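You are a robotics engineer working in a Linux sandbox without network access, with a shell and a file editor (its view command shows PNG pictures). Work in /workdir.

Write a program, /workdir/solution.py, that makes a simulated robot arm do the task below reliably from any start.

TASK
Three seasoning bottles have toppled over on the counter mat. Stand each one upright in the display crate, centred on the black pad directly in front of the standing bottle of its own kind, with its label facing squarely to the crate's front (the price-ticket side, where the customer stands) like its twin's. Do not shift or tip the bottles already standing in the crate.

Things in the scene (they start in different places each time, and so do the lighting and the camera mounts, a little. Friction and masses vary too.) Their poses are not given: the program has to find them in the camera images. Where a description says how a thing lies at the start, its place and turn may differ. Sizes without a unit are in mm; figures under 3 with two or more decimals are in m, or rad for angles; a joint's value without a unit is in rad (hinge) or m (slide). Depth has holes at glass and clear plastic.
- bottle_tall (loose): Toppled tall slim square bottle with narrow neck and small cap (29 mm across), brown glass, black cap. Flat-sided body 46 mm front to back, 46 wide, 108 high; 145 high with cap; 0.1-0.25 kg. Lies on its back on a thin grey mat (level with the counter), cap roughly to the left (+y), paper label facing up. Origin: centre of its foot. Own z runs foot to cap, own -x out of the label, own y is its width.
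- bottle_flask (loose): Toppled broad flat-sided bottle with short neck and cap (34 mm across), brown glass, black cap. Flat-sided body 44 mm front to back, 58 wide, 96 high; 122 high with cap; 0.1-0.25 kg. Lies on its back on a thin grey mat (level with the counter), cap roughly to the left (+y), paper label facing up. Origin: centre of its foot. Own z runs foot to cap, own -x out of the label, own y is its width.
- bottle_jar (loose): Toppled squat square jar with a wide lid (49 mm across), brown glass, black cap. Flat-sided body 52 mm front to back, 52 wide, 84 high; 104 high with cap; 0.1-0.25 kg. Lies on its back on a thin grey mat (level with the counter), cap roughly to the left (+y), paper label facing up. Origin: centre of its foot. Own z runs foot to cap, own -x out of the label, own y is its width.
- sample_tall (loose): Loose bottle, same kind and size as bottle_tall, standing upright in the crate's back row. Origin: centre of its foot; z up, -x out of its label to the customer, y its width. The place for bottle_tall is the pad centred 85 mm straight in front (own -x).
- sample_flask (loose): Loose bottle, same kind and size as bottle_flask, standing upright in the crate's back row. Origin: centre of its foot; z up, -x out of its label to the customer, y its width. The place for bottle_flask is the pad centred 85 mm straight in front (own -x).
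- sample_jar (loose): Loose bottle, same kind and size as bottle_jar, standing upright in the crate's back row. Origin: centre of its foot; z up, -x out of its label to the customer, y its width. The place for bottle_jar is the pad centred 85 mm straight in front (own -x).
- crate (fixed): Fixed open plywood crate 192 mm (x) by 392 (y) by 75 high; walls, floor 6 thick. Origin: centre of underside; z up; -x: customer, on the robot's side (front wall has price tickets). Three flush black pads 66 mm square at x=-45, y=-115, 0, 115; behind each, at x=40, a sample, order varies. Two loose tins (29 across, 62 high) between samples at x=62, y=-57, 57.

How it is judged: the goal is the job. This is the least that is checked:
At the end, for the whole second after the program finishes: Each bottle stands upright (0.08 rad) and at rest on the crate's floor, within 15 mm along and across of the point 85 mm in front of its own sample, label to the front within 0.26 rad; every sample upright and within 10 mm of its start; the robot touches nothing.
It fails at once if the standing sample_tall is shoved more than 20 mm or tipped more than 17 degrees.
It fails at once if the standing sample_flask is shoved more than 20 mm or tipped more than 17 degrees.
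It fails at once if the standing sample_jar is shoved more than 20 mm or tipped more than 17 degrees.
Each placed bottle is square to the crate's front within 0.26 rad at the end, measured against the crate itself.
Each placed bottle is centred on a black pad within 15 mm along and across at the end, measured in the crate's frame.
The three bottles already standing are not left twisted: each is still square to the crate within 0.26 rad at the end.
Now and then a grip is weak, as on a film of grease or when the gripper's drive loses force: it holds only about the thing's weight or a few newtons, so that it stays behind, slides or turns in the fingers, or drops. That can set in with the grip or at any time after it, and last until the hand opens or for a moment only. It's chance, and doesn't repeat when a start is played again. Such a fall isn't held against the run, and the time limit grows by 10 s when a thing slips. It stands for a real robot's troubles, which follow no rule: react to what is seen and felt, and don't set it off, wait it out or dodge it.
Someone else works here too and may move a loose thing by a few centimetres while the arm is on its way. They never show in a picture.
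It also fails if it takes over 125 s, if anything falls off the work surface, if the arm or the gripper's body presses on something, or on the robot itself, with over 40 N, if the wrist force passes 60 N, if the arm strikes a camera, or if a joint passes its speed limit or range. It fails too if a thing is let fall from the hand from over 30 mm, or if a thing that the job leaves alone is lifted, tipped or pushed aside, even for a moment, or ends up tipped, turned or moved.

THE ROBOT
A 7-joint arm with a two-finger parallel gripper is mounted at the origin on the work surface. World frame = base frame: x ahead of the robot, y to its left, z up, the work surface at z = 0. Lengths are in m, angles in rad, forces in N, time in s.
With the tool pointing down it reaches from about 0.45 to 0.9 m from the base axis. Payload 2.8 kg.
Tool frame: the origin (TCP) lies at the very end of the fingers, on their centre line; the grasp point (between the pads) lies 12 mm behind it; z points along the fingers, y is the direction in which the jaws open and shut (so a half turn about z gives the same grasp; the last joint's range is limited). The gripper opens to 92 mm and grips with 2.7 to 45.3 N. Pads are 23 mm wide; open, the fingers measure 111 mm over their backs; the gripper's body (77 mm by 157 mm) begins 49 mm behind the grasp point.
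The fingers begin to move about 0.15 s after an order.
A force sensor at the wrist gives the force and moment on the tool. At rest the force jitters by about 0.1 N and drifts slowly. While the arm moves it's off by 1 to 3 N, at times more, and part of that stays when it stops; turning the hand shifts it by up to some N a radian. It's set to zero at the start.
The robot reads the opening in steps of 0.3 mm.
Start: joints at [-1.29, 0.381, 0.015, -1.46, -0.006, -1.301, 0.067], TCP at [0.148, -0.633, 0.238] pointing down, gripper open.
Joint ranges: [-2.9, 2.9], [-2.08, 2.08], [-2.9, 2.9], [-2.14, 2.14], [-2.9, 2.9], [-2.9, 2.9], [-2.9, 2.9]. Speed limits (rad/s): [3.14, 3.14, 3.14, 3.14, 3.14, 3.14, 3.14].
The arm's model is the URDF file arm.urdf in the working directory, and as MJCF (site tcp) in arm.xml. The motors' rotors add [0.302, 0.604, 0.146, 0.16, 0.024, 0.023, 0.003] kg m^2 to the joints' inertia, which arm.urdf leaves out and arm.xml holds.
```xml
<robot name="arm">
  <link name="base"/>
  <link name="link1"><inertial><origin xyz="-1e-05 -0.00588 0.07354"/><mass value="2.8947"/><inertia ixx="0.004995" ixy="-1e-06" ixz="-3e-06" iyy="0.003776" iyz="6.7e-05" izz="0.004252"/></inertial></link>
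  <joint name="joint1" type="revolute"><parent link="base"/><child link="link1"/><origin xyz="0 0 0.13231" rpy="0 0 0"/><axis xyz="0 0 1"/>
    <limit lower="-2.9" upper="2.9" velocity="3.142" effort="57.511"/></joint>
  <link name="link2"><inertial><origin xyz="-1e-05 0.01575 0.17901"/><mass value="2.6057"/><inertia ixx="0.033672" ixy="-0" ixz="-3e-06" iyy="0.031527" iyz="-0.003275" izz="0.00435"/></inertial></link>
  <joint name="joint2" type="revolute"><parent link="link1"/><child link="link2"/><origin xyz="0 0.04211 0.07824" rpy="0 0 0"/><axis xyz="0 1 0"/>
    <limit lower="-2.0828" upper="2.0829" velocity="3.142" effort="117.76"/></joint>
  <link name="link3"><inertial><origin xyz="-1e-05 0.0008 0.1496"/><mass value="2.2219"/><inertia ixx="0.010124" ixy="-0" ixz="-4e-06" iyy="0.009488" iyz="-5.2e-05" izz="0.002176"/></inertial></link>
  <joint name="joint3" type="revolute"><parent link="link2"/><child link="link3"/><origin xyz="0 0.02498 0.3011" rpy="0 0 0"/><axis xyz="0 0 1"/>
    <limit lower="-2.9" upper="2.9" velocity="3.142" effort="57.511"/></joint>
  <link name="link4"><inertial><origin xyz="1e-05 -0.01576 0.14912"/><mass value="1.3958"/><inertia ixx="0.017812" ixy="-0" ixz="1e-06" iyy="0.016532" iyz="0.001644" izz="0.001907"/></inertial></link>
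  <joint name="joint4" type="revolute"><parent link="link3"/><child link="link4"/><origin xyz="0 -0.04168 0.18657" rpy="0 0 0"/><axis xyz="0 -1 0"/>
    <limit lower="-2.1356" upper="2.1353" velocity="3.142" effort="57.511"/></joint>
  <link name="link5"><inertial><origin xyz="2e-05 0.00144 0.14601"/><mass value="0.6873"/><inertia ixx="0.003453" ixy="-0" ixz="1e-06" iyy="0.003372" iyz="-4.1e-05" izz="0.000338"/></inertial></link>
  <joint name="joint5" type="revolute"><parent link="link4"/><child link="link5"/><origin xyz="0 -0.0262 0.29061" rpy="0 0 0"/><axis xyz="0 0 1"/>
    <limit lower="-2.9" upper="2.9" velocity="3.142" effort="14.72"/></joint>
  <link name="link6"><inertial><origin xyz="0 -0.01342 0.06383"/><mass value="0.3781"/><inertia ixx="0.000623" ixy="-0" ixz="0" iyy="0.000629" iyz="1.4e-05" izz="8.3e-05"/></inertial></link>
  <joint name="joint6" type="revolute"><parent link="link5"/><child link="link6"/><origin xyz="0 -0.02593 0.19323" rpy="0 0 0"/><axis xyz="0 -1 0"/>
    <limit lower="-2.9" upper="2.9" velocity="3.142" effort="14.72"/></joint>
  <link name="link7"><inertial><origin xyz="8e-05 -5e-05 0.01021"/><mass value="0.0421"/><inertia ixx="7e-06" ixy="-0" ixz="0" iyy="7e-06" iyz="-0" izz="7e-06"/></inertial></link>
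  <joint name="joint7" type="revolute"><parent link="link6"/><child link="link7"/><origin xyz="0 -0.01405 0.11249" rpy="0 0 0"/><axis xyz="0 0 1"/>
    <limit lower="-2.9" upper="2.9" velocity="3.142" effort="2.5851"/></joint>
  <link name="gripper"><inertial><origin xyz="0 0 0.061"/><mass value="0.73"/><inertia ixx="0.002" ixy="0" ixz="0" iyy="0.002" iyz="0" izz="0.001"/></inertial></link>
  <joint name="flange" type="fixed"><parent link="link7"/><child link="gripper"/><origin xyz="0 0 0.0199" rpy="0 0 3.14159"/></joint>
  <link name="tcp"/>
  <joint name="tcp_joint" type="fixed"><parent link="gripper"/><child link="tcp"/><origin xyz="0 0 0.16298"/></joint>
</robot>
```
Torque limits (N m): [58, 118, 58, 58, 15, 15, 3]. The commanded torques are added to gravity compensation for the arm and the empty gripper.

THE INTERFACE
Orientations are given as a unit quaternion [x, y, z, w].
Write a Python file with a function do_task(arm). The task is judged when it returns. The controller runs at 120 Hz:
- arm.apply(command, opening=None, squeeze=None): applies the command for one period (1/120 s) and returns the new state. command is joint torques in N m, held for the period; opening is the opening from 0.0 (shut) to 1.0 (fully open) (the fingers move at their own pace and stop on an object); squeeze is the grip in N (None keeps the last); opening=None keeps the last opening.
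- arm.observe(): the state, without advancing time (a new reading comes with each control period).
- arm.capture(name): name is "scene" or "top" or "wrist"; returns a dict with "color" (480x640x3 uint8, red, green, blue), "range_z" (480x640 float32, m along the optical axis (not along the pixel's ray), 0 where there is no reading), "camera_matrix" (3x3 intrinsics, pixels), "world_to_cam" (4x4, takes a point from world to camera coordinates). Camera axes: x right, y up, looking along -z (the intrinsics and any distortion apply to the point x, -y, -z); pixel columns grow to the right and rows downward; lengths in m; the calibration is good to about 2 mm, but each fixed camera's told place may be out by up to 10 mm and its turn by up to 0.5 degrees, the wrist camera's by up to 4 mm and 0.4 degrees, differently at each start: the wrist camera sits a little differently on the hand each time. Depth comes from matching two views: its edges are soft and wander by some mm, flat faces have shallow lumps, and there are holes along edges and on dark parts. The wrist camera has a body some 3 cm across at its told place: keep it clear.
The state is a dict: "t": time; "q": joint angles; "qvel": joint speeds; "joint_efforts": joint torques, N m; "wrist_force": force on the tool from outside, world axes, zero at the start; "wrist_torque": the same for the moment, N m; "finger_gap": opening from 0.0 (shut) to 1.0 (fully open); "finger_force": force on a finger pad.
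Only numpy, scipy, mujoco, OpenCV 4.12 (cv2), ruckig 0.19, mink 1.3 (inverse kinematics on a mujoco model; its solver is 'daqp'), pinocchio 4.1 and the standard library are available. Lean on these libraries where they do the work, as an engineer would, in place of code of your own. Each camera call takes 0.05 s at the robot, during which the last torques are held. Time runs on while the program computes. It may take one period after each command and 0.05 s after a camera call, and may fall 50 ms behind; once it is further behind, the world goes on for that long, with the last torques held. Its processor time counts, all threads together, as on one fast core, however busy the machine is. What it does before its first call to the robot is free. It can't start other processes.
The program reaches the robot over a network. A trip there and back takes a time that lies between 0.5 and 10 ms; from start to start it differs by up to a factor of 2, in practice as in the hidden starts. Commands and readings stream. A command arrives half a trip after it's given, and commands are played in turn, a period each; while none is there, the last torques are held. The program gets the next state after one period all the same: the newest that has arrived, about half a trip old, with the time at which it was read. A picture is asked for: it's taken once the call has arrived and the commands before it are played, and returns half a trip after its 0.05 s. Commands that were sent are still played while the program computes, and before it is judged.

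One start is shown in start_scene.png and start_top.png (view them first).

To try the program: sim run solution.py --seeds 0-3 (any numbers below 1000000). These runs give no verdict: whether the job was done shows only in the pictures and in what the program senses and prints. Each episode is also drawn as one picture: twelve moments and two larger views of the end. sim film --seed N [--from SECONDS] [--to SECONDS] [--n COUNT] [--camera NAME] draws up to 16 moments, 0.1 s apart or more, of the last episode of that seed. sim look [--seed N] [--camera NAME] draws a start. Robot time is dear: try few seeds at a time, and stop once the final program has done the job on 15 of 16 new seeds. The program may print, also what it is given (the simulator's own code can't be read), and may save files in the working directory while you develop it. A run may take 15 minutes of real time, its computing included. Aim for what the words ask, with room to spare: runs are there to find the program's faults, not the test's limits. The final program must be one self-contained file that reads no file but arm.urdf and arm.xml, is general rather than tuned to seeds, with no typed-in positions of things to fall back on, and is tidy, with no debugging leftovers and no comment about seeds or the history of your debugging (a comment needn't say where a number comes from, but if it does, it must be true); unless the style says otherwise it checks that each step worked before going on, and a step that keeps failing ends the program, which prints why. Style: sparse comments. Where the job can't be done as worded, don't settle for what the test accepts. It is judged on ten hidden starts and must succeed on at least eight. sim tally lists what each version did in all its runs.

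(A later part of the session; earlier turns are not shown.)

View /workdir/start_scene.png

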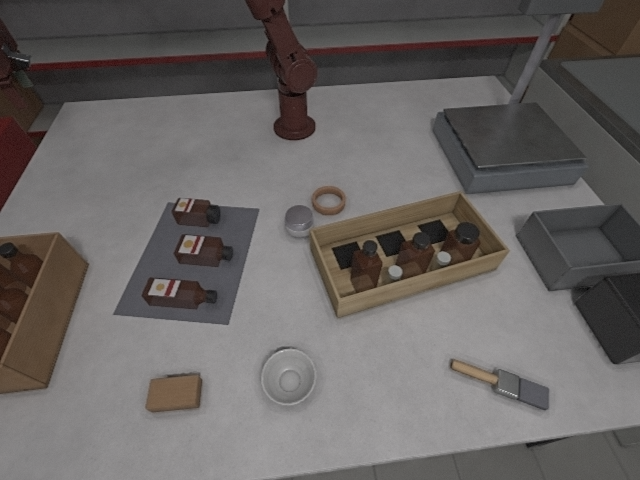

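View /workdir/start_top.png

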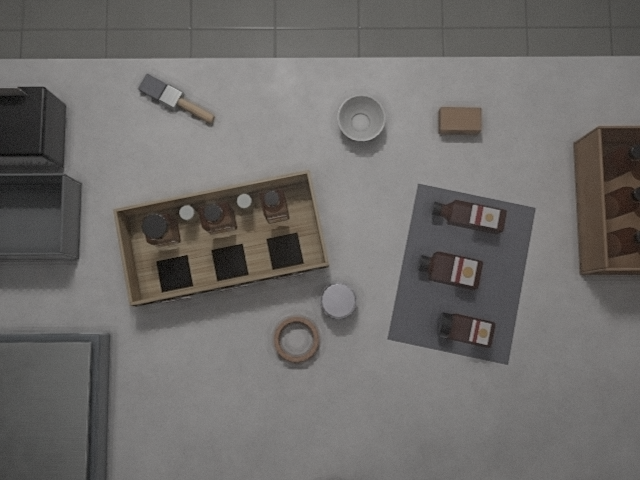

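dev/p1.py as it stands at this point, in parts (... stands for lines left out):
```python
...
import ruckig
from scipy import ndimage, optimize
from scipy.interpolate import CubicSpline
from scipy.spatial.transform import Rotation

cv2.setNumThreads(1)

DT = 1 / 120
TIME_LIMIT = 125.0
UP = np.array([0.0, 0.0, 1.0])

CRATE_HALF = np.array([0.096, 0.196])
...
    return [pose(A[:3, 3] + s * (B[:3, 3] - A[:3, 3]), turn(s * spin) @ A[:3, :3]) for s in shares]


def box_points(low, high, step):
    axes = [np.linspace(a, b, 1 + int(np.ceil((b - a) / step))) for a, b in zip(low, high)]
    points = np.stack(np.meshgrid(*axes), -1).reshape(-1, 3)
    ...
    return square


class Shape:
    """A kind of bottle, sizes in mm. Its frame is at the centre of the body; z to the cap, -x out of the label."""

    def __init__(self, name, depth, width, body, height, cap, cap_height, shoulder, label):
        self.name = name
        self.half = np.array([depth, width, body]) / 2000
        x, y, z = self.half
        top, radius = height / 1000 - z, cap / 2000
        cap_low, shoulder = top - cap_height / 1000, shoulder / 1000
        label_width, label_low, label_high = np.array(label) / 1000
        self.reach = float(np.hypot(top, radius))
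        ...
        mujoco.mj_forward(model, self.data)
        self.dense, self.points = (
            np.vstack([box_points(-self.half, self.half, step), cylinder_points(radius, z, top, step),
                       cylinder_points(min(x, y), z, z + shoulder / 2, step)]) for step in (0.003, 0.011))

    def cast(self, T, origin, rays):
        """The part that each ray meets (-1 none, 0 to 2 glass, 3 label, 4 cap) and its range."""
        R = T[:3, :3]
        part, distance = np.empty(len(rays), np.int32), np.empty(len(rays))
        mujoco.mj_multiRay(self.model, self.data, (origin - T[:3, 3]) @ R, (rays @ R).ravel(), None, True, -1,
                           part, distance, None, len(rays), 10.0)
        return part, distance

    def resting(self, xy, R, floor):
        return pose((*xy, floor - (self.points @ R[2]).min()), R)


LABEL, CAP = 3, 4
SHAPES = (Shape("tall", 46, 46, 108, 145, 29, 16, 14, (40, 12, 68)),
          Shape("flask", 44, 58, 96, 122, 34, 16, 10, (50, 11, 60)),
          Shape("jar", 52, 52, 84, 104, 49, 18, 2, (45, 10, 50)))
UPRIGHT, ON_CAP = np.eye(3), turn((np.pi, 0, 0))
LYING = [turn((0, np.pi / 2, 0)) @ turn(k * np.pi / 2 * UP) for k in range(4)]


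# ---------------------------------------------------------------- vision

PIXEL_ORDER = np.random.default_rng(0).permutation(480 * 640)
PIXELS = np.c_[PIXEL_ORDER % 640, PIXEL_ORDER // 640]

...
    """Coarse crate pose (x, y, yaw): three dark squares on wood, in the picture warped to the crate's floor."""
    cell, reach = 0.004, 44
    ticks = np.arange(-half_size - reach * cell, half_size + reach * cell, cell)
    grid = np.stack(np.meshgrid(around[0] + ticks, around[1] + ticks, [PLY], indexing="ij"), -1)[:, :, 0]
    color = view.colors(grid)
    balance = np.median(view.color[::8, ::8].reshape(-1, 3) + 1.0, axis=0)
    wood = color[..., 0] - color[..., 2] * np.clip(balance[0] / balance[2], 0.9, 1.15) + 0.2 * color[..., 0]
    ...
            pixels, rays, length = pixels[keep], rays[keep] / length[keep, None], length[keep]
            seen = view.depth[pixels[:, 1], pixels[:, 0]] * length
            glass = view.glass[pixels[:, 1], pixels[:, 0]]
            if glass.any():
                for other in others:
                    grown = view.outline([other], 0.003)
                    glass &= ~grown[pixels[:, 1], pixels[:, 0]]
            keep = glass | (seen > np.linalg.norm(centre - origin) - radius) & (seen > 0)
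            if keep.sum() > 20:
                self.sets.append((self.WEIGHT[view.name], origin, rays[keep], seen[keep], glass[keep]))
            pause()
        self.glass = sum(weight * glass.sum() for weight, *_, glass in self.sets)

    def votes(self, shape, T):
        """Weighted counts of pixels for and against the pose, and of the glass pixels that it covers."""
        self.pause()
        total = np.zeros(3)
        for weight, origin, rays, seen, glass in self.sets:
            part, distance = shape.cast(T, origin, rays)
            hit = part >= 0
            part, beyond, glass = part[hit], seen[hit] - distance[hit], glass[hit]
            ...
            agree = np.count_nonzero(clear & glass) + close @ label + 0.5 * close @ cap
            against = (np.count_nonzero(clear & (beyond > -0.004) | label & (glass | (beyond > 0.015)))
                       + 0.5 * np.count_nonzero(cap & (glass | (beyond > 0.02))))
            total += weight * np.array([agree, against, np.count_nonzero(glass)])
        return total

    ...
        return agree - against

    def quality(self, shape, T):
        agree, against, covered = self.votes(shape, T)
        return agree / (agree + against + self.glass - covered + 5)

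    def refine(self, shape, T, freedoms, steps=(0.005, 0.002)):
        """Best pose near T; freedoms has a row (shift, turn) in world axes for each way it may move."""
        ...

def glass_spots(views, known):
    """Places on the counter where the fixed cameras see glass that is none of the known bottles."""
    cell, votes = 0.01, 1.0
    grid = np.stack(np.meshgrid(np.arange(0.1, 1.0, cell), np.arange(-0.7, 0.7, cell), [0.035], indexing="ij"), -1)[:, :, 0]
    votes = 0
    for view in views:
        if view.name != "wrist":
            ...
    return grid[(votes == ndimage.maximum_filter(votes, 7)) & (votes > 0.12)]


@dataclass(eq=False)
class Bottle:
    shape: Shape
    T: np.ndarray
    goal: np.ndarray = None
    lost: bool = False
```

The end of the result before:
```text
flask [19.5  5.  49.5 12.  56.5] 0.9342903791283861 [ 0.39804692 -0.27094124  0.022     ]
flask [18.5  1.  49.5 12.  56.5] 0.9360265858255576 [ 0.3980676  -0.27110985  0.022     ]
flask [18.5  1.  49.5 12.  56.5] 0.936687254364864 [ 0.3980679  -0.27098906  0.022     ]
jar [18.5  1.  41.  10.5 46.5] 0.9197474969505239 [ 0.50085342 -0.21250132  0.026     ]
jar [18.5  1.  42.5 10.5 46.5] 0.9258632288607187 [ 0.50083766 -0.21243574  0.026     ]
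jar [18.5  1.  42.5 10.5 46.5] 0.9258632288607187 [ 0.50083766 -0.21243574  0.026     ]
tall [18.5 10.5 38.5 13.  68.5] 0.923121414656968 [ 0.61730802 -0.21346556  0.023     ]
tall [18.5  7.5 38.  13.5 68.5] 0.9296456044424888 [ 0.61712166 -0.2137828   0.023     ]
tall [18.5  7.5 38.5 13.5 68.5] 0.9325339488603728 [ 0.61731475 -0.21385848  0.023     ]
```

```bash
cd /workdir; python3 - <<'E'
s=open('dev/p1.py').read()
s=s.replace('''Shape("tall", 46, 46, 108, 145, 29, 16, 14, (40, 12, 68))''','''Shape("tall", 46, 46, 108, 145, 29, 8, (38.5, 13.5, 68.5))''')
s=s.replace('''44, 58, 96, 122, 34, 16, 10, (50, 11, 60))''','''44, 58, 96, 122, 34, 3, (49.5, 12, 56.5))''')
s=s.replace('''52, 52, 84, 104, 49, 18, 2, (45, 10, 50))''','''52, 52, 84, 104, 49, 1, (43, 10.5, 46.5))''')
s=s.replace("cap, cap_height, shoulder, label","cap, shoulder, label").replace("top - cap_height / 1000","top - 0.0185")
s=s.replace('''    cell, votes = 0.01, 1.0
    grid = np.stack(np.meshgrid(np.arange(0.1, 1.0, cell), np.arange(-0.7, 0.7, cell), [0.035], indexing="ij"), -1)[:, :, 0]
''','''    grid = level_grid(np.arange(0.1, 1.0, 0.01), np.arange(-0.7, 0.7, 0.01), 0.035)
''')
s=s.replace('''    grid = np.stack(np.meshgrid(around[0] + ticks, around[1] + ticks, [PLY], indexing="ij"), -1)[:, :, 0]
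''','''    grid = level_grid(around[0] + ticks, around[1] + ticks, PLY)
''')
s=s.replace('''def box_points(''','''def level_grid(xs, ys, z):
    return np.stack(np.meshgrid(xs, ys, [z], indexing="ij"), -1)[:, :, 0]


def box_points(''')
s=s.replace('''            if glass.any():
                for other in others:
                    grown = view.outline([other], 0.003)
                    glass &= ~grown[pixels[:, 1], pixels[:, 0]]
            keep = glass | (seen > np.linalg.norm(centre - origin) - radius) & (seen > 0)
            if keep.sum() > 20:
                self.sets.append((self.WEIGHT[view.name], origin, rays[keep], seen[keep], glass[keep]))
            pause()
        self.glass = sum(weight * glass.sum() for weight, *_, glass in self.sets)
''','''            glass &= ~view.outline(others, 0.002)[pixels[:, 1], pixels[:, 0]]
            keep = glass | (seen > max(np.linalg.norm(centre - origin) - radius, 0))
            if keep.sum() > 20:
                self.sets.append((view, pixels[keep], rays[keep], seen[keep], glass[keep]))
            pause()
''')
s=s.replace('''        for weight, origin, rays, seen, glass in self.sets:
            part, distance = shape.cast(T, origin, rays)''','''        for view, _, rays, seen, glass in self.sets:
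            part, distance = shape.cast(T, view.T[:3, 3], rays)''')
s=s.replace("total += weight * np.array","total += self.WEIGHT[view.name] * np.array")
s=s.replace('''        agree, against, covered = self.votes(shape, T)
        return agree / (agree + against + self.glass - covered + 5)
''','''        """Share of the pixels on and close around the bottle that the pose explains."""
        agree, against, covered = self.votes(shape, T)
        glass_near = sum(self.WEIGHT[view.name] * view.outline([Bottle(shape, T)], 0.012)[tuple(pixels[glass].T[::-1])].sum()
                         for view, pixels, _, _, glass in self.sets)
        return agree / (agree + against + max(glass_near - covered, 0) + 3)
''')
s=s.replace('''    def resting(self, xy, R, floor):''','''    def bottom(self, T):
        return move(T, self.points)[:, 2].min()

    def resting(self, xy, R, floor):''')
s=s.replace('''for step in (0.003, 0.011))
''','''for step in (0.003, 0.011))
        self.grasps = list(self.list_grasps())

    def list_grasps(self):
        """Grips on two opposite faces of the body, as deep as the palm allows."""
        tilts = {0: 0, 50: 0, 40: 0.2, 60: 0.2, 70: 0.5, 30: 0.6, 78: 0.8, 90: 0.9, 110: 1, 130: 1, 150: 1, 180: 1}
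        for axis, tilt, side, flip, aim in itertools.product((1, 0), tilts, (1, -1), (1, -1), (0.004, 0.022, -0.02)):
            if tilt in (0, 180) and (side < 0 or aim != 0.004):
                continue
            jaw = flip * np.eye(3)[axis]
            approach = side * np.sin(np.radians(tilt)) * np.eye(3)[1 - axis] - np.cos(np.radians(tilt)) * UP
            G = pose(aim * UP + (GRASP_BEHIND_TCP - 0.003) * approach, np.c_[np.cross(jaw, approach), jaw, approach])
            local = move(inverse(G), self.dense)
            nearest = local[abs(local[:, 0]) < PALM_HALF[0] + 0.005, 2].min()
            G = shifted(G, -approach * max(0.0, 0.006 - PALM_BEHIND_TCP - nearest))
            point = G[:3, 3] - GRASP_BEHIND_TCP * approach
            if (abs(point) < self.half - 0.003).all():
                lever = 0 if tilt == 0 else np.linalg.norm(point - 0.008 * UP)
                width = 2 * self.half[axis]
                for slack, cost in ((0.026, 0), (0.012, 0.7)):
                    yield Grasp(G, width, width + slack, cost + tilts[tilt] + 20 * lever + 0.3 * (axis == 0))
''')
b=s[s.index('@dataclass(eq=False)\nclass Bottle'):];s=s.replace(b,'').rstrip()+'\n'
s=s.replace('class Shape:','''@dataclass
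class Grasp:
    G: np.ndarray  # the tool's pose in the bottle's frame
    width: float
    opening: float
    cost: float


class Shape:''')
s=s.replace('''

# ---------------------------------------------------------------- vision''','''

@dataclass(eq=False)
class Bottle:
    shape: Shape
    T: np.ndarray
    goal: np.ndarray = None
    lost: bool = False

    def placed(self):
        distance, angle = difference(self.T, self.goal)
        return not self.lost and distance < 0.007 and angle < 0.1 and self.T[2, 2] > np.cos(0.05)


def levelled(R, face):
    """The orientation nearest to R in which the bottle rests on the given face."""
    M = R @ face.T
    return turn(np.arctan2(M[1, 0] - M[0, 1], M[0, 0] + M[1, 1]) * UP) @ face


def nearest_faces(R):
    return sorted([UPRIGHT, ON_CAP, *LYING], key=lambda face: -face[2] @ R[2])


# ---------------------------------------------------------------- vision''')
s+='''

# ---------------------------------------------------------------- arm

class Kinematics:
    def __init__(self):
        self.model = mujoco.MjModel.from_xml_path("arm.xml")
        self.model.opt.gravity[:] = 0
        self.model.jnt_range[5] = (-2.0, 2.0)  # keeps the hand away from the forearm
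        self.data = mujoco.MjData(self.model)
        self.configuration = mink.Configuration(self.model)
        self.limits = [mink.ConfigurationLimit(self.model, min_distance_from_limits=0.06)]
        self.target = mink.FrameTask("tcp", "site", position_cost=10, orientation_cost=3)
        self.posture = mink.PostureTask(self.model, cost=0.03 * np.array([0, 0.5, 1, 1, 0.5, 0, 0]), gain=0.5)
        self.posture.set_target(np.array([0, 0.4, 0, -1.6, 0, -1.0, 0]))

    def tcp(self, q):
        self.data.qpos[:] = q
        mujoco.mj_kinematics(self.model, self.data)
        return pose(self.data.site_xpos[0], self.data.site_xmat[0].reshape(3, 3))

    def skeleton(self, q):
        """Points along the links from the base to the flange."""
        self.tcp(q)
        joints = self.data.xpos[1:]
        return (joints[:-1] + np.linspace(0, 1, 6)[:, None, None] * np.diff(joints, axis=0)).reshape(-1, 3)

    def jacobian(self, q):
        self.tcp(q)
        mujoco.mj_comPos(self.model, self.data)
        J = np.zeros((6, 7))
        mujoco.mj_jacSite(self.model, self.data, J[:3], J[3:], 0)
        return J

    def solve(self, T, q, relax=0, iterations=12):
        """Joints for the tool pose T; the first `relax` iterations also ease the posture."""
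        self.configuration.update(q)
        self.target.set_target(mink.SE3.from_matrix(T))
        for i in range(relax + iterations):
            tasks = [self.target, self.posture] if i < relax else [self.target]
            step = mink.solve_ik(self.configuration, tasks, 1.0, "daqp", damping=1e-3, limits=self.limits)
            self.configuration.integrate_inplace(step * min(1.0, 0.4 / (abs(step).max() + 1e-9)), 1.0)
            error = self.target.compute_error(self.configuration)
            if i >= relax and abs(error[:3]).max() < 5e-5 and abs(error[3:]).max() < 3e-4:
                return self.configuration.q.copy()
        return None

    def reach(self, T):
        """Joints for T with the elbow up, or None."""
        bearing = np.arctan2(T[1, 3], T[0, 3])
        side = -T[:3, 1]
        roll = (bearing - np.arctan2(side[1], side[0]) + np.pi / 2 + np.pi) % (2 * np.pi) - np.pi
        for swivel in (0.0, -0.8, 0.8):
            seed = np.array([bearing - swivel, 0.4, swivel, -1.8, 0, -0.9, np.clip(roll, -2.7, 2.7)])
            q = self.solve(T, seed, relax=14)
            if q is not None:
                return q
        return None

    def track(self, poses, q):
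        """Joint path from q through the poses after the first, or None if it can't be followed smoothly."""
        path = [q]
        for T in poses[1:]:
            q = self.solve(T, q)
            if q is None or abs(q - path[-1]).max() > 0.3:
                return None
            path.append(q)
        return np.array(path)


class Robot:
    """Computed-torque control with friction feed-forward, and guarded path following."""
    DRY = np.array([1.1, 3.0, 1.15, 1.8, 0.35, 0.26, 0.045])
    VISCOUS = np.array([1.4, 1.4, 1.0, 0.8, 0.4, 0.5, 0.23])
    STIFFNESS = np.array([60, 100, 40, 60, 8, 8, 3.5])
    DAMPING = np.array([2, 4, 1, 1.5, 0.2, 0.2, 0.03])
    TORQUE = 0.9 * np.array([57, 117, 57, 57, 14.7, 14.7, 2.58])
    SPEED = np.array([1.6, 1.4, 1.8, 1.8, 2.2, 2.2, 2.4])

    def __init__(self, arm, kinematics):
        self.arm, self.kinematics = arm, kinematics
        self.data = mujoco.MjData(kinematics.model)
        self.state = arm.observe()
        self.q = self.state["q"].copy()
        self.integral = np.zeros(7)
        self.force = np.zeros(3)
        self.opening, self.payload = MAX_GAP, 0.0
        self.last_command = time.perf_counter()

    @property
    def tcp(self):
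        return self.kinematics.tcp(self.state["q"])

    @property
    def gap(self):
        return self.state["finger_gap"] * MAX_GAP

    def step(self, v=np.zeros(7), a=np.zeros(7)):
        error = self.q - v * DT - self.state["q"]
        self.integral = np.clip(0.99 * self.integral + 5 * DT * error, -0.012, 0.012)
        error, rate = error + self.integral, v - a * DT - self.state["qvel"]
        self.data.qpos[:], self.data.qvel[:], self.data.qacc[:] = self.q, v, a + 380 * error + 29 * rate
        mujoco.mj_inverse(self.kinematics.model, self.data)
        torque = (self.data.qfrc_inverse + self.STIFFNESS * error + self.DAMPING * rate
                  + self.DRY * np.tanh((v + 0.02 * a) / 0.008) + self.VISCOUS * v
                  + self.payload * self.kinematics.jacobian(self.q)[2])
        self.state = self.arm.apply(np.clip(torque, -self.TORQUE, self.TORQUE), self.opening / MAX_GAP, SQUEEZE)
        self.force += 0.4 * (self.state["wrist_force"] - self.force)
        self.last_command = time.perf_counter()

    def keep_alive(self):
        """Called between pieces of a computation, so that the arm stays under control."""
        if time.perf_counter() - self.last_command > 0.007:
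            self.step()

    def wait(self, seconds, until=lambda: False):
        for _ in range(round(seconds / DT)):
            self.step()
            if until():
                return

    def settle(self):
        self.wait(0.06)
        self.wait(0.5, lambda: abs(self.state["qvel"]).max() < 0.015)

    def follow(self, path, speed, force_limit):
        """Run a joint path. Stops and returns False on contact or if the grip on a load changes."""
        points = np.array([self.kinematics.tcp(q)[:3, 3] for q in path])
        durations = np.linalg.norm(np.c_[np.diff(path, axis=0) / self.SPEED, np.diff(points, axis=0) / speed], axis=1)
        knots = np.r_[0, np.cumsum(durations + 1e-5)]
        spline = CubicSpline(knots, path)
        generator, demand, output = ruckig.Ruckig(1, DT), ruckig.InputParameter(1), ruckig.OutputParameter(1)
        ramp = float(np.clip(1.2 / speed, 2.8, 8))
        demand.target_position = [knots[-1]]
        demand.max_velocity = [float(np.clip(np.sqrt(12 / (abs(spline(knots, 2)).max() + 1e-9)), 0.5, 1))]
        demand.max_acceleration, demand.max_jerk = [ramp], [9 * ramp]
        force, gap, stopped, touched = self.force.copy(), self.gap, False, False
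        while True:
            result = generator.update(demand, output)
            output.pass_to_input(demand)
            s, ds, dds = min(output.new_position[0], knots[-1]), output.new_velocity[0], output.new_acceleration[0]
            self.q = spline(s)
            self.step(spline(s, 1) * ds, spline(s, 1) * dds + spline(s, 2) * ds ** 2)
            touched |= np.linalg.norm(self.force - force) > force_limit
            if not stopped and (touched or self.payload and abs(self.gap - gap) > 0.005):
                stopped = True
                demand.control_interface = ruckig.ControlInterface.Velocity
                demand.max_acceleration, demand.max_jerk = [3 * ramp], [100 * ramp]
            elif result != ruckig.Result.Working:
                break
        if touched:
            self.yield_to_contact()
        return not stopped

    def yield_to_contact(self):
        self.q, self.integral = self.state["q"].copy(), np.zeros(7)

    def go_straight(self, T, speed, force_limit):
        path = self.kinematics.track(line(self.kinematics.tcp(self.q), T), self.q)
        return path is not None and self.follow(path, speed, force_limit)

    def set_fingers(self, opening):
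        """Move the fingers and wait until they have come to rest."""
        self.opening = opening
        self.wait(0.25)
        for _ in range(20):
            before = self.gap
            self.wait(0.06)
            if abs(self.gap - before) < 0.0005:
                break


# ---------------------------------------------------------------- obstacles

class HeightMap:
    CELL, CORNER, SIZE = 0.004, np.array([-0.1, -0.9]), (300, 450)

    def __init__(self, clutter, solids):
        self.raw = clutter.copy()
        for points in solids:
            np.maximum.at(self.raw, self.index(points), points[:, 2].astype(np.float32))
        self.grown = {}

    @classmethod
    def index(cls, points):
        return tuple(np.clip(((points[..., k] - cls.CORNER[k]) / cls.CELL).astype(int), 0, cls.SIZE[k] - 1)
                     for k in range(2))

    @classmethod
    def distances(cls, occupied):
        return cv2.distanceTransform((~occupied).astype(np.uint8), cv2.DIST_L2, 5) * cls.CELL

    def clearance(self, points, margin):
        """Least height of each set of points over the obstacles, which are widened by the margin."""
        if margin not in self.grown:
            size = 2 * round(margin / self.CELL) + 1
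            self.grown[margin] = cv2.dilate(self.raw, np.ones((size, size), np.uint8))
        return (points[..., 2] - self.grown[margin][self.index(points)]).min(-1)


def move_all(poses, points):
    poses = np.asarray(poses)
    return points @ poses[:, :3, :3].transpose(0, 2, 1) + poses[:, None, :3, 3]


class World:
    """What is known of the counter: the crate, the bottles and the heights of everything else."""

    def __init__(self):
        self.clutter = np.zeros(HeightMap.SIZE, np.float32)
        self.crate = None
        self.samples, self.bottles = [], []
        x, y = CRATE_HALF
        box = np.vstack([box_points((-x + d, -y + d, 0), (x - d, y - d, CRATE_HEIGHT), 0.003) for d in (0, 0.003, PLY)])
        box = box[box[:, 2] == CRATE_HEIGHT]
        walls = (abs(box[:, :2]) >= CRATE_HALF - PLY - 1e-6).any(1)
        box[~walls, 2] = PLY
        tins = [cylinder_points(0.0145, PLY, PLY + 0.062, 0.003) + (0.062, y, 0) for y in (-0.057, 0.057)]
        self.crate_points = np.vstack([box, *tins])

    def in_crate(self, points, margin=0.0):
        return (abs(move(inverse(self.crate), points)[..., :2]) < CRATE_HALF + margin).all(-1)

    def floor(self, point):
        return PLY if self.in_crate(point) else 0.0

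    def others(self, bottle):
        return [b for b in self.samples + self.bottles if b is not bottle and not b.lost]

    def update_clutter(self, views, tcp, skeleton, pause):
        pixels = np.moveaxis(np.mgrid[0:480:2, 0:640:2][::-1], 0, -1).reshape(-1, 2)
        heights = np.full(HeightMap.SIZE, -1.0, np.float32)
        for view in views:
            depth = cv2.medianBlur(np.ascontiguousarray(view.depth[::2, ::2]), 3).ravel()
            points = view.T[:3, 3] + view.rays(pixels) * depth[:, None]
            pause()
            raised = np.flatnonzero((points[:, 2] > 0.01) & (depth > 0))
            local = move(inverse(tcp), points[raised])
            hand = (abs(local - (0.025, 0, -0.095)) < (0.08, 0.09, 0.1)).all(1)
            links = KDTree(skeleton).query(points[raised], distance_upper_bound=0.11)[0] < 0.11
            robot = np.zeros(len(points), np.uint8)
            robot[raised[hand | links | (points[raised, 2] > 0.3)]] = 1
            hidden = cv2.dilate(robot.reshape(240, 320), np.ones((11, 11), np.uint8)) > 0
            hidden |= cv2.dilate(view.outline(self.others(None), 0.01).astype(np.uint8), np.ones((5, 5), np.uint8))[::2, ::2] > 0
            points = points[~hidden.ravel() & (depth > 0) & (depth < (0.6 if view.name == "wrist" else 2))]
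            if self.crate is not None:
                points = points[~self.in_crate(points, 0.015)]
            z = np.where(points[:, 2] > 0.01, points[:, 2], 0).astype(np.float32)
            np.maximum.at(heights, HeightMap.index(points), z)
            pause()
        heights = np.where(heights < 0, cv2.dilate(heights, np.ones((3, 3), np.uint8)), heights)
        self.clutter = cv2.morphologyEx(np.where(heights < 0, self.clutter, heights), cv2.MORPH_OPEN,
                                        np.ones((3, 3), np.uint8))

    def height_map(self, without=None):
        solids = [move(b.T, b.shape.dense) for b in self.others(without)]
        if self.crate is not None:
            solids.append(move(self.crate, self.crate_points))
        return HeightMap(self.clutter, solids)


# ---------------------------------------------------------------- planning

BACK_OFF = 0.075
LIFT = 0.02


def backed_off(T, distance=BACK_OFF):
    return shifted(T, -distance * T[:3, 2])


@dataclass
class Plan:
    grasp: Grasp
    place: np.ndarray
    hover: np.ndarray
    cost: float


class Planner:
    """Collision checks and searches against the world as last seen, leaving out the bottle to be handled."""

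    def __init__(self, robot, world, body_points, bottle=None):
        self.robot, self.kinematics, self.world, self.bottle = robot, robot.kinematics, world, bottle
        self.body_points = body_points
        self.map = world.height_map(bottle)
        self.to_obstacle = HeightMap.distances(self.map.raw > 0)
        fragile = HeightMap(world.clutter, [move(b.T, b.shape.dense) for b in world.samples])
        self.to_fragile = HeightMap.distances(fragile.raw > 0)

    def hand(self, opening):
        finger = FINGER + (0, opening / 2, 0)
        return np.vstack([self.body_points, finger, finger * (1, -1, 1)])

    def hand_clear(self, T, opening):
        """Whether the open hand is free at T and on its straight way in and out."""
        self.robot.keep_alive()
        hand = self.hand(opening)
        return all(self.map.clearance(move(backed_off(T, d), hand), 0.004) > 0.003
                   for d in np.linspace(0, BACK_OFF, 6))

    def links_clear(self, path):
        points = np.array([self.kinematics.skeleton(q) for q in path[::2]])
        outer = points.reshape(len(points), 6, -1, 3)[:, :, 2:].reshape(len(points), -1, 3)
        return self.map.clearance(outer, 0.048).min() > 0.055

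    def travel(self, goal):
        """A joint path for the empty hand, arched as high as it needs to be."""
        ends = (self.robot.q, goal)
        rises = [np.linalg.pinv(self.kinematics.jacobian(q), rcond=0.03)[:, 2] for q in ends]
        low, high = (self.kinematics.model.jnt_range + (0.06, -0.06)).T
        s = np.linspace(0, 1, 40)[:, None]
        hand = np.vstack([self.hand(self.robot.gap), self.hand(self.robot.opening)[len(self.body_points):]])
        for lifts in ((0, 0), (0.08, 0.08), (0.16, 0.04), (0.04, 0.16), (0.18, 0.18), (0.3, 0.3)):
            self.robot.keep_alive()
            a, b = (np.clip(q + lift * rise, low, high) for q, lift, rise in zip(ends, lifts, rises))
            path = (1 - s) ** 3 * ends[0] + 3 * s * (1 - s) * ((1 - s) * a + s * b) + s ** 3 * goal
            points = move_all([self.kinematics.tcp(q) for q in path], hand)
            from_start, from_goal = (np.linalg.norm(points - points[k], axis=2).max(1) for k in (0, -1))
            away = np.minimum(from_start, from_goal) > 0.05
            if ((self.map.clearance(points, 0.004)[from_start > 0.015] > 0.002).all()
                    and (self.map.clearance(points, 0.016)[away] > 0.02).all() and self.links_clear(path)):
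                return path
        return None

    def route(self, grasp, start, end, q):
        """Joint paths that carry the bottle from start to above end, low over the ground and wide of loose things."""
        shape, span = self.bottle.shape, end[:2, 3] - start[:2, 3]
        distance, angle = np.linalg.norm(span), difference(start, end)[1]
        s = np.linspace(0, 1, 8 + int((distance + 0.12 * angle) / 0.012))
        poses = np.tile(np.eye(4), (len(s), 1, 1))
        share = np.sin(np.minimum(s / 0.7, 1) * np.pi / 2) ** 2 if distance > 0.25 else s
        spin = rotvec(end[:3, :3] @ start[:3, :3].T)
        poses[:, :3, :3] = Rotation.from_rotvec(share[:, None] * spin).as_matrix() @ start[:3, :3]
        load = move_all(poses, np.vstack([shape.points, move(grasp.G, self.hand(grasp.width))]))
        vias = [start[:2, 3] + span / 2]
        if distance > 0.2:
            vias += [vias[0] + k * np.array([-span[1], span[0]]) / distance for k in (-0.12, -0.06, 0.06, 0.12)]
            vias += [move(self.world.crate, np.array([x, y, 0]))[:2] for x in (PAD_X, 0) for y in (-0.26, -0.32)]
        options = []
        for via in vias:
            self.robot.keep_alive()
            corners = np.array([start[:2, 3], via, end[:2, 3]])
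            marks = np.r_[0, np.cumsum(np.linalg.norm(np.diff(corners, axis=0), axis=1) + 1e-6)]
            xy = np.column_stack([np.interp(s * marks[-1], marks, c) for c in corners.T])
            straight = start[:2, 3] + s[:, None] * span
            bend = np.vstack([xy - straight, (straight - xy)[-2:0:-1]])
            xy = straight + ndimage.gaussian_filter1d(bend, 3, axis=0, mode="wrap")[:len(s)]
            need = LIFT - self.map.clearance(load + np.c_[xy, 0 * s][:, None], 0.008)
            need[0] = max(need[0], start[2, 3])
            along = s * (marks[-1] + 0.12 * angle + 0.02)
            z = (need - (along[:, None] - along) ** 2 / 0.09).max(1)
            z = ndimage.gaussian_filter1d(z, 2.0, mode="nearest")
            z += max(0.0, (need - z).max() - 0.005)
            exposure = np.maximum(0.12 - self.to_fragile[HeightMap.index(xy)], 0).mean()
            options.append((marks[-1] * (1 + 8 * z.mean() + 40 * exposure), np.c_[xy, z]))
        for _, positions in sorted(options, key=lambda option: option[0])[:3]:
            self.robot.keep_alive()
            poses[:, :3, 3] = positions
            rise = self.kinematics.track(line(start @ grasp.G, poses[0] @ grasp.G), q)
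            across = None if rise is None else self.kinematics.track(poses @ grasp.G, rise[-1])
            if across is not None and self.links_clear(across):
                down = self.kinematics.track(line(poses[-1] @ grasp.G, end @ grasp.G), across[-1])
                if down is not None and self.kinematics.track(
                        line(end @ grasp.G, backed_off(end @ grasp.G)), down[-1]) is not None:
                    return rise, across
        return None

    def spots(self, face, turns):
        """Free places on the counter for the bottle to rest on this face, within easy reach, the best first."""
        shape, T = self.bottle.shape, self.bottle.T
        ticks = np.arange(-0.45, 0.451, 0.025)
        grid = level_grid(T[0, 3] + ticks, T[1, 3] + ticks, 0).reshape(-1, 3)
        radius, room = np.linalg.norm(grid, axis=1), self.to_obstacle[HeightMap.index(grid)]
        standing = abs(face[2, 2]) > 0.5
        usable = (room > (0.055 if standing else 0.05)) & (radius > 0.5) & (radius < 0.74) & (grid[:, 0] > 0.3)
        cost = (np.linalg.norm(grid - T[:3, 3] * (1, 1, 0), axis=1) + 2 * np.maximum(0.09 - room, 0)
                + 2 * np.maximum(0.14 - self.to_fragile[HeightMap.index(grid)], 0))
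        chosen = []
        for i in np.flatnonzero(usable)[np.argsort(cost[usable])]:
            if len(chosen) < 8 and all(np.linalg.norm(grid[i] - grid[j]) > 0.045 for j in chosen):
                chosen.append(i)
        found = []
        for i, yaw in itertools.product(chosen, turns):
            place = shape.resting(grid[i, :2], turn(yaw * UP) @ levelled(T[:3, :3], face), 0)
            if self.map.clearance(move(place, shape.points), 0.012) > -0.001:
                found.append((cost[i] + 0.05 * abs(yaw), place))
        self.robot.keep_alive()
        return sorted(found, key=lambda spot: spot[0])

    def stages(self):
        """Lists of places for the bottle, each list a lesser step towards its goal than the one before."""
        T, goal = self.bottle.T, self.bottle.goal
        turns = (0, 0.5, -0.5, 1, -1, 1.6, -1.6, 2.3, -2.3)
        face = nearest_faces(T[:3, :3])[0]
        if face is UPRIGHT:
            yield [(0.0, goal)]
        upright = [(cost + 0.02 * difference(place, goal)[1], place) for cost, place in self.spots(UPRIGHT, turns)]
        if face is UPRIGHT:
            upright = [(cost + 0.2 * difference(place, goal)[1], place) for cost, place in upright]
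        yield sorted(upright, key=lambda spot: spot[0])
        lying = [spot for f in LYING if f is face or face is ON_CAP for spot in self.spots(f, turns)]
        yield sorted(((cost, place) for cost, place in lying
                      if np.linalg.norm(place[:2, 3] + 0.19 * place[:2, 2]) > 0.52
                      and difference(place, T)[0] + 0.1 * difference(place, T)[1] > 0.04), key=lambda spot: spot[0])

    def feasible(self, grasp, T):
        hand = T @ grasp.G
        wrist = np.linalg.norm(hand[:3, 3] - 0.295 * hand[:3, 2] - 0.21 * UP)
        return hand[2, 2] < -0.18 and 0.40 < wrist < 0.92 and self.hand_clear(hand, grasp.opening)

    def pick_and_place(self):
        T, pickable = self.bottle.T, {}
        grasps = sorted(self.bottle.shape.grasps, key=lambda grasp: grasp.cost)
        for places in self.stages():
            plans, routes = [], 0
            for grasp in grasps:
                if routes > 40 or plans and grasp.cost > min(plan.cost for plan in plans) - 0.35:
                    break
                if not any((place @ grasp.G)[2, 2] < -0.18 for _, place in places):
                    continue
                if id(grasp) not in pickable:
                    pickable[id(grasp)] = self.approach(grasp)
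                if pickable[id(grasp)] is None:
                    continue
                retreat = pickable[id(grasp)]
                free = ((cost, place) for cost, place in places if self.feasible(grasp, place))
                for cost, place in itertools.islice(free, 4):
                    routes += 1
                    paths = self.route(grasp, T, place, retreat[0])
                    if paths is not None:
                        effort = abs(retreat[-1] - self.robot.q).max() + abs(np.diff(paths[1], axis=0)).sum(0).max()
                        strain = abs(retreat[0][2]) + max(abs(paths[1][:, 6]).max() - 2.5, 0)
                        plans.append(Plan(grasp, place, retreat[-1], grasp.cost + 3 * cost + 0.1 * effort + 0.3 * strain))
                        break
            if plans:
                return min(plans, key=lambda plan: plan.cost)
        return None

    def approach(self, grasp):
        """Joint path from the grasp back to where the approach begins, or None."""
        hand = self.bottle.T @ grasp.G
        q = self.kinematics.reach(hand) if self.feasible(grasp, self.bottle.T) else None
        path = None if q is None else self.kinematics.track(line(hand, backed_off(hand)), q)
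        return path if path is not None and self.links_clear(path) else None

    def nearest_rest(self, grasp):
        """Where a bottle that has slipped in the fingers can be put down soonest."""
        shape, T = self.bottle.shape, self.bottle.T
        for face in nearest_faces(T[:3, :3])[:3]:
            if face is ON_CAP:
                continue
            places = [place for _, place in self.spots(face, (0, 0.6, -0.6))]
            below = shape.resting(T[:2, 3], levelled(T[:3, :3], face), 0)
            if face is UPRIGHT and self.world.in_crate(T[:3, 3], 0.04):
                places.insert(0, self.bottle.goal)
            elif self.map.clearance(move(below, shape.points), 0.008) > -0.001:
                places.insert(0, below)
            for place in itertools.islice((p for p in places if self.feasible(grasp, p)), 5):
                if self.route(grasp, T, place, self.robot.q) is not None:
                    return place
        return None


FINGER = box_points((-0.0115, 0, -PALM_BEHIND_TCP), (0.0115, 0.0095, 0), 0.008)


# ---------------------------------------------------------------- task

GOOD_FIT = 0.74


class Task:
    def __init__(self, arm):
        self.arm, self.world, self.mounts = arm, World(), {}
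        self.robot = Robot(arm, Kinematics())
        self.pause = self.robot.keep_alive
        self.body_points = None

    def report(self, text):
        print(f"{self.robot.state['t']:6.1f} s  {text}")

    def planner(self, bottle=None):
        return Planner(self.robot, self.world, self.body_points, bottle)

    def capture(self, names=("wrist", "top", "scene")):
        self.robot.settle()
        views = []
        for name in names:
            view = View(name, self.arm.capture(name))
            view.T = view.told @ self.mounts.get(name, np.eye(4))
            views.append(view)
            self.robot.step()
        return views

    def map_clutter(self, views, q):
        kinematics = self.robot.kinematics
        self.world.update_clutter([view for view in views if view.name != "scene"], kinematics.tcp(q),
                                  kinematics.skeleton(q), self.pause)

    def travel(self, q):
        for _ in range(3):
            path = self.planner().travel(q)
            if path is not None and self.robot.follow(path, 0.7, 18):
                return True
            self.robot.go_straight(shifted(self.robot.tcp, 0.05 * UP), 0.15, 18)
        return False

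    def view_from_above(self, point, yaws):
        for yaw in yaws:
            T = pose((*point[:2], 0.26), turn(yaw * UP) @ np.diag([1.0, -1.0, -1.0]))
            q = self.robot.kinematics.reach(shifted(T, -0.03 * T[:3, 0]))
            if q is not None and self.travel(q):
                return True
        return False

    def survey(self):
        """Find the crate, calibrate the cameras on it, and tell which bottle is where."""
        world, q_start = self.world, self.robot.q.copy()
        wrist, top, scene = self.capture()
        camera = (inverse(self.robot.tcp) @ wrist.T)[:3, 3]
        self.body_points = np.vstack([box_points((*-PALM_HALF, -0.163), (*PALM_HALF, -PALM_BEHIND_TCP), 0.011),
                                      box_points(camera - (0.024, 0.045, 0.024), camera + (0.024, 0.045, 0.024), 0.011)])
        crate = match_pads(top, (0.6, 0.0), 0.45, np.arange(-0.8, 0.81, 0.05))
        self.map_clutter([top], q_start)
        views = [top, scene]
        for yaw in (crate[2] - np.pi / 2, crate[2]):
            if not self.view_from_above(move(planar(*crate), np.array([-0.02, 0, 0])), (yaw, yaw + np.pi)):
                raise TaskFailed("could not get the wrist camera over the crate")
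            views += self.capture(["wrist"])
        self.mounts, world.crate = calibrate(views, crate)

        options = []
        for y in SLOTS_Y:
            centre = move(world.crate, np.array([SAMPLE_X, y, 0.07]))
            evidence = Evidence([top, *views[2:]], centre, 0.07, [], self.pause)
            bottles = [Bottle(shape, shape.resting(centre[:2], world.crate[:3, :3], PLY)) for shape in SHAPES]
            options.append([(evidence.score(b.shape, b.T), b) for b in bottles])
        world.samples = [b for _, b in best_assignment(options)]

        options = []
        for spot in glass_spots([top, scene], world.samples):
            evidence = Evidence([top, scene], spot, 0.11, world.samples, self.pause, 600)
            fits = []
            for shape in SHAPES:
                poses = [shape.resting(spot[:2], turn(yaw * UP) @ LYING[0], 0) for yaw in np.arange(0, 6.2, 0.26)]
                T = evidence.refine(shape, evidence.best(shape, poses, ON_FLOOR, 2), ON_FLOOR)
                fits.append((evidence.quality(shape, T), Bottle(shape, T)))
            options.append(fits)
        found = best_assignment(options)
        if len(found) < len(SHAPES) or min(quality for quality, _ in found) < 0.55:
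            raise TaskFailed("could not find all three toppled bottles")
        for sample in reversed(world.samples):  # the far pad first, so that no bottle is carried over another
            bottle = next(b for _, b in found if b.shape is sample.shape)
            bottle.goal = sample.T @ pose((PAD_X - SAMPLE_X, 0, 0))
            world.bottles.append(bottle)
        world.clutter[:] = 0
        self.map_clutter([top], q_start)

    def evidence(self, views, bottle, centre, extra=0.012, count=900):
        return Evidence(views, centre, bottle.shape.reach + extra, self.world.others(bottle), self.pause, count)

    def fit_at_rest(self, views, bottle, T):
        """Refine a pose on the floor, also trying the label on the other faces."""
        shape, evidence = bottle.shape, self.evidence(views, bottle, T[:3, 3])
        R = levelled(T[:3, :3], nearest_faces(T[:3, :3])[0])
        floor = self.world.floor(T[:3, 3])
        T = evidence.refine(shape, shape.resting(T[:2, 3], R, floor), ON_FLOOR)
        spun = [shape.resting(T[:2, 3], T[:3, :3] @ turn(k * np.pi / 2 * UP), floor) for k in (1, 2, 3)]
        rival = max(spun, key=lambda S: evidence.score(shape, S))
        if evidence.score(shape, rival) > evidence.score(shape, T) + 4:
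            T = evidence.refine(shape, rival, ON_FLOOR)
        return evidence.quality(shape, T), T

    def search(self, views, bottle):
        """Find a bottle that is not where it was: standing, lying on any face, or leaning on something."""
        shape, last = bottle.shape, bottle.T[:3, 3]
        spots = sorted(glass_spots(views, self.world.others(bottle)), key=lambda spot: np.linalg.norm(spot - last))
        spots = [spot for spot in spots[:2] if np.linalg.norm((spot - last)[:2]) < 0.35] + [last * (1, 1, 0) + 0.035 * UP]
        best = (0.0, bottle.T)
        leans = [turn((0, -angle, 0)) @ face for angle in (0.5, 1.0, -0.5) for face in LYING]
        for faces, freedoms in (([UPRIGHT, ON_CAP, *LYING], ON_FLOOR), (leans, FREE)):
            for spot in spots:
                evidence = self.evidence(views, bottle, spot, 0.035, 500)
                poses = [shape.resting(spot[:2], turn(yaw * UP) @ face, self.world.floor(spot))
                         for face in faces for yaw in np.arange(0, 6.2, 0.35)]
                T = evidence.best(shape, poses, freedoms, 8 if freedoms is ON_FLOOR else 4)
                if freedoms is ON_FLOOR:
                    best = max(best, self.fit_at_rest(views, bottle, T), key=lambda fit: fit[0])
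                if best[0] < 0.8:
                    evidence = self.evidence(views, bottle, T[:3, 3])
                    T = evidence.refine(shape, T, FREE, (0.01, 0.005, 0.002))
                    best = max(best, (evidence.quality(shape, T) - 0.05, T), key=lambda fit: fit[0])
                if best[0] > GOOD_FIT:
                    return best
        return best

    def locate(self, views, bottle, closely):
        shape, T = bottle.shape, bottle.T
        evidence = self.evidence(views, bottle, T[:3, 3])
        if not closely and not bottle.lost:
            hidden = evidence.votes(shape, T)[:2].sum() < 40
            if hidden or evidence.quality(shape, T) > GOOD_FIT:
                return
        quality, T = self.fit_at_rest(views, bottle, T)
        if quality < GOOD_FIT:
            leaning = evidence.refine(shape, bottle.T, FREE)
            quality, T = max((quality, T), (evidence.quality(shape, leaning) - 0.05, leaning), key=lambda fit: fit[0])
        if quality < GOOD_FIT:
            quality, T = max((quality, T), self.search(views, bottle), key=lambda fit: fit[0])
        bottle.lost = quality < 0.6
        if not bottle.lost:
            bottle.T = T

    def look(self, *closely):
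        views = self.capture()
        for bottle in sorted(self.world.bottles, key=lambda b: b not in closely):
            self.locate(views, bottle, bottle in closely)
        if not any(bottle.lost for bottle in self.world.bottles):
            self.map_clutter(views, self.robot.state["q"])

    def look_in_hand(self, bottle, grasp):
        """Update the held bottle's pose and the grasp; returns whether the bottle has slipped."""
        views, shape, tcp = self.capture(), bottle.shape, self.robot.tcp
        expected = tcp @ inverse(grasp.G)
        x, y, z = tcp[:3, :3].T
        between_pads = abs(self.robot.gap - grasp.width) < 0.004
        freedoms = [np.r_[x, 0, 0, 0], np.r_[z, 0, 0, 0], np.r_[0, 0, 0, y]] if between_pads else FREE
        evidence = self.evidence(views, bottle, expected[:3, 3], 0.025)
        T = evidence.refine(shape, expected, freedoms)
        if evidence.quality(shape, T) < GOOD_FIT:
            evidence = self.evidence(views, bottle, expected[:3, 3] - 0.02 * UP, 0.05)
            pivot = pose(tcp[:3, 3] - GRASP_BEHIND_TCP * z)
            poses = [shifted(pivot @ pose(rotation=turn(angle * y)) @ inverse(pivot) @ expected, -drop * UP)
                     for angle in np.arange(-1.8, 1.81, 0.2) for drop in (0, 0.015, 0.03, 0.045)]
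            T = evidence.refine(shape, evidence.best(shape, [T, *poses], freedoms, 4), freedoms)
        distance, angle = difference(T, expected)
        if distance < 0.003 and angle < 0.05:
            T = expected
        bottle.T, grasp.G, grasp.width = T, inverse(T) @ tcp, self.robot.gap
        return distance > 0.007 or angle > 0.12

    def pick(self, bottle, plan):
        """Approach and close on the bottle; returns the grasp as it turned out, or None."""
        robot, grasp, planned = self.robot, plan.grasp, bottle.T
        robot.opening = grasp.opening
        if not self.travel(plan.hover):
            return None
        self.look(bottle)
        distance, angle = difference(bottle.T, planned)
        if bottle.lost or distance > 0.008 or angle > 0.12 or not self.planner(bottle).feasible(grasp, bottle.T):
            self.report(f"{bottle.shape.name}: the scene has changed")
            return None
        hover, aimed = robot.tcp, bottle.T
        if robot.go_straight(aimed @ grasp.G, 0.12, 8):
            self.locate(self.capture(), bottle, True)
            distance, angle = difference(bottle.T, aimed)
            if not bottle.lost and distance < 0.006 and angle < 0.15:
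                robot.set_fingers(0.0)
                robot.wait(0.3, lambda: robot.state["finger_force"] > 0.8 * SQUEEZE)
                if abs(robot.gap - grasp.width) < 0.004 and robot.state["finger_force"] > 0.5 * SQUEEZE:
                    return Grasp(centred_in_jaws(inverse(bottle.T) @ robot.tcp), robot.gap, grasp.opening, 0)
                robot.set_fingers(grasp.opening)
        self.report(f"{bottle.shape.name}: no sound grip")
        robot.go_straight(hover, 0.15, 20)
        return None

    def lower(self, bottle, grasp, place):
        """Lower until the floor is felt; returns whether the bottle is down."""
        robot, hand = self.robot, place @ grasp.G
        if robot.go_straight(shifted(hand, 0.006 * UP), 0.12, 6):
            robot.wait(0.1)
            robot.go_straight(shifted(hand, -0.004 * UP), 0.02, 3)
        return robot.tcp[2, 3] - hand[2, 3] < 0.008

    def carry(self, bottle, grasp, place):
        """Take the held bottle to its place, or put it down nearby if it slips. Ends with the hand drawn back."""
        robot, name = self.robot, bottle.shape.name
        robot.payload = 1.7
        robot.go_straight(shifted(robot.tcp, LIFT * UP), 0.1, 12)
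        for _ in range(7):
            robot.settle()
            if robot.gap < grasp.width - 0.004:
                robot.set_fingers(0.0)
            if robot.gap < 0.015:
                self.report(f"{name}: dropped")
                bottle.T, bottle.lost, robot.payload = robot.tcp @ inverse(grasp.G), True, 0.0
                robot.go_straight(shifted(robot.tcp, max(0.04, 0.2 - robot.tcp[2, 3]) * UP), 0.25, 15)
                robot.set_fingers(MAX_GAP)
                return
            slipped = self.look_in_hand(bottle, grasp) or robot.state["finger_force"] < 0.4 * SQUEEZE
            planner = self.planner(bottle)
            if slipped:
                self.report(f"{name}: slipping, putting it down")
                if bottle.shape.bottom(bottle.T) < self.world.floor(bottle.T[:3, 3]) + 0.004:
                    break
            if slipped or place is None:
                place = planner.nearest_rest(grasp)
            if place is None:
                robot.go_straight(shifted(robot.tcp, -bottle.shape.bottom(bottle.T) * UP), 0.04, 4)
                bottle.T = robot.tcp @ inverse(grasp.G)
                if bottle.shape.bottom(bottle.T) < 0.02:
                    break
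            elif np.linalg.norm((bottle.T - place)[:2, 3]) < 0.01 and difference(bottle.T, place)[1] < 0.15:
                if self.lower(bottle, grasp, place):
                    break
                robot.go_straight(shifted(robot.tcp, 0.01 * UP), 0.1, 15)
            else:
                paths = planner.route(grasp, robot.kinematics.tcp(robot.q) @ inverse(grasp.G), place, robot.q)
                if paths is None:
                    place = None
                elif robot.follow(paths[0], 0.25, 12):
                    robot.follow(paths[1], 0.33, 12)
        else:
            raise TaskFailed(f"could not put the {name} bottle down")
        if robot.gap > 0.015:
            bottle.T = robot.tcp @ inverse(grasp.G)
        robot.payload = 0.0
        robot.set_fingers(grasp.opening)
        if not robot.go_straight(backed_off(robot.tcp), 0.2, 10):
            robot.go_straight(shifted(robot.tcp, 0.06 * UP), 0.1, 15)

    def run(self):
        self.survey()
        attempts = {bottle: 0 for bottle in self.world.bottles}
        while True:
            if all(bottle.placed() for bottle in self.world.bottles):
                self.robot.go_straight(shifted(self.robot.tcp, 0.05 * UP), 0.2, 15)
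                self.look(*self.world.bottles)
            waiting = [bottle for bottle in self.world.bottles if not bottle.placed()]
            if not waiting:
                return
            for bottle in sorted(waiting, key=lambda b: not b.lost):
                plan = None if bottle.lost else self.planner(bottle).pick_and_place()
                if plan is not None or bottle.lost:
                    break
            name = bottle.shape.name
            attempts[bottle] += 1
            if attempts[bottle] > 9:
                why = "find" if bottle.lost else "grasp" if plan is None else "place"
                raise TaskFailed(f"could not {why} the {name} bottle")
            if plan is None:
                self.report(f"{name}: {'not found' if bottle.lost else 'no way to grasp it'}, looking again")
                self.view_from_above(bottle.T[:3, 3], (np.pi / 2 * (attempts[bottle] % 3 - 1), 0))
            else:
                self.report(f"{name}: {'to its pad' if plan.place is bottle.goal else 'turning it on the counter'}")
                grasp = self.pick(bottle, plan)
                if grasp is None and not bottle.lost:
                    continue
                if grasp is not None:
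                    self.carry(bottle, grasp, plan.place)
            self.look(bottle)


def best_assignment(options):
    """From a table of (score, bottle) by place and kind, the best set with each kind and place used once."""
    scores = np.array([[score for score, _ in row] for row in options]).reshape(-1, len(SHAPES))
    return [options[i][j] for i, j in zip(*optimize.linear_sum_assignment(scores, maximize=True))]


def centred_in_jaws(G):
    """The grasp after the closing fingers have squared and centred the bottle between them."""
    jaw = np.round(G[:3, 1])
    G = pose(rotation=turn(np.cross(G[:3, 1], jaw))) @ G
    return shifted(G, -jaw * (jaw @ G[:3, 3]))


def do_task(arm):
    task = Task(arm)
    try:
        task.run()
        task.report("all three bottles stand on their pads")
    except TaskFailed as failure:
        task.report(f"giving up: {failure}")
    task.robot.settle()
'''
s=s.replace("from scipy.spatial.transform","from scipy.spatial import KDTree\nfrom scipy.spatial.transform").replace("TIME_LIMIT = 125.0\n","")
open('solution.py','w').write(s)
E
python3 - <<'E'
import time,sys;t=time.time();sys.path.insert(0,'/workdir')
import os;os.chdir('/workdir')
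from solution import *
print(time.time()-t,[len(s.grasps) for s in SHAPES],[len(s.points) for s in SHAPES])
k=Kinematics()
for yaw in(0,1,-1,2.5):
    print(k.reach(pose((.55,0,.1),turn(yaw*UP)@np.diag([1.,-1,-1]))))
for s in SHAPES:
  print(s.name)
  for g in sorted(s.grasps,key=lambda g:g.cost)[:16:2]:print(round(g.cost,2),g.G[:3,2].round(2),(g.G[:3,3]-.012*g.G[:3,2]).round(3),g.opening)
E
```

```text
0.7588927745819092 [464, 480, 496] [392, 362, 376]
[ 0.10892869  0.32538121 -0.04123372 -1.8582062   0.01610554 -0.95832374
  0.06059945]
[ 0.10892869  0.32538121 -0.04123372 -1.8582062   0.01610554 -0.95832374
 -0.93940055]
[ 0.10892869  0.32538121 -0.04123372 -1.8582062   0.01610554 -0.95832374
  1.06059945]
[ 0.10892869  0.32538121 -0.04123372 -1.8582062   0.01610554 -0.95832374
 -2.43940055]
tall
0.0 [ 0.  0. -1.] [0.    0.    0.048] 0.072
0.18 [ 0.77  0.   -0.64] [-0.009  0.     0.011] 0.072
0.18 [-0.77 -0.   -0.64] [0.009 0.    0.011] 0.072
0.28 [ 0.87  0.   -0.5 ] [-0.003  0.     0.006] 0.072
0.28 [-0.87 -0.   -0.5 ] [0.003 0.    0.006] 0.072
0.3 [ 0.  0. -1.] [0.    0.    0.048] 0.072
0.44 [ 0.77  0.   -0.64] [-0.018  0.    -0.005] 0.072
0.44 [-0.77 -0.   -0.64] [ 0.018  0.    -0.005] 0.072
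flask
0.0 [ 0.  0. -1.] [0.    0.    0.031] 0.084
0.26 [ 0.77  0.   -0.64] [-0.012  0.     0.014] 0.084
0.26 [-0.77 -0.   -0.64] [0.012 0.    0.014] 0.084
0.27 [ 0.87  0.   -0.5 ] [-0.003  0.     0.006] 0.084
0.27 [-0.87 -0.   -0.5 ] [0.003 0.    0.006] 0.084
0.3 [ 0.  0. -1.] [0.    0.    0.031] 0.06999999999999999
0.33 [ 0.77  0.   -0.64] [-0.003  0.     0.024] 0.084
0.33 [-0.77 -0.   -0.64] [0.003 0.    0.024] 0.084
jar
0.0 [ 0.  0. -1.] [0.    0.    0.019] 0.078
0.22 [ 0.77  0.   -0.64] [-0.01   0.     0.012] 0.078
0.22 [-0.77 -0.   -0.64] [0.01  0.    0.012] 0.078
0.3 [ 0.  0. -1.] [0.    0.    0.019] 0.078
0.32 [ 0.77  0.   -0.64] [-0.002  0.     0.024] 0.078
0.32 [-0.77 -0.   -0.64] [0.002 0.    0.024] 0.078
0.32 [ 0.87  0.   -0.5 ] [-0.006  0.     0.008] 0.078
0.32 [-0.87 -0.   -0.5 ] [0.006 0.    0.008] 0.078
```

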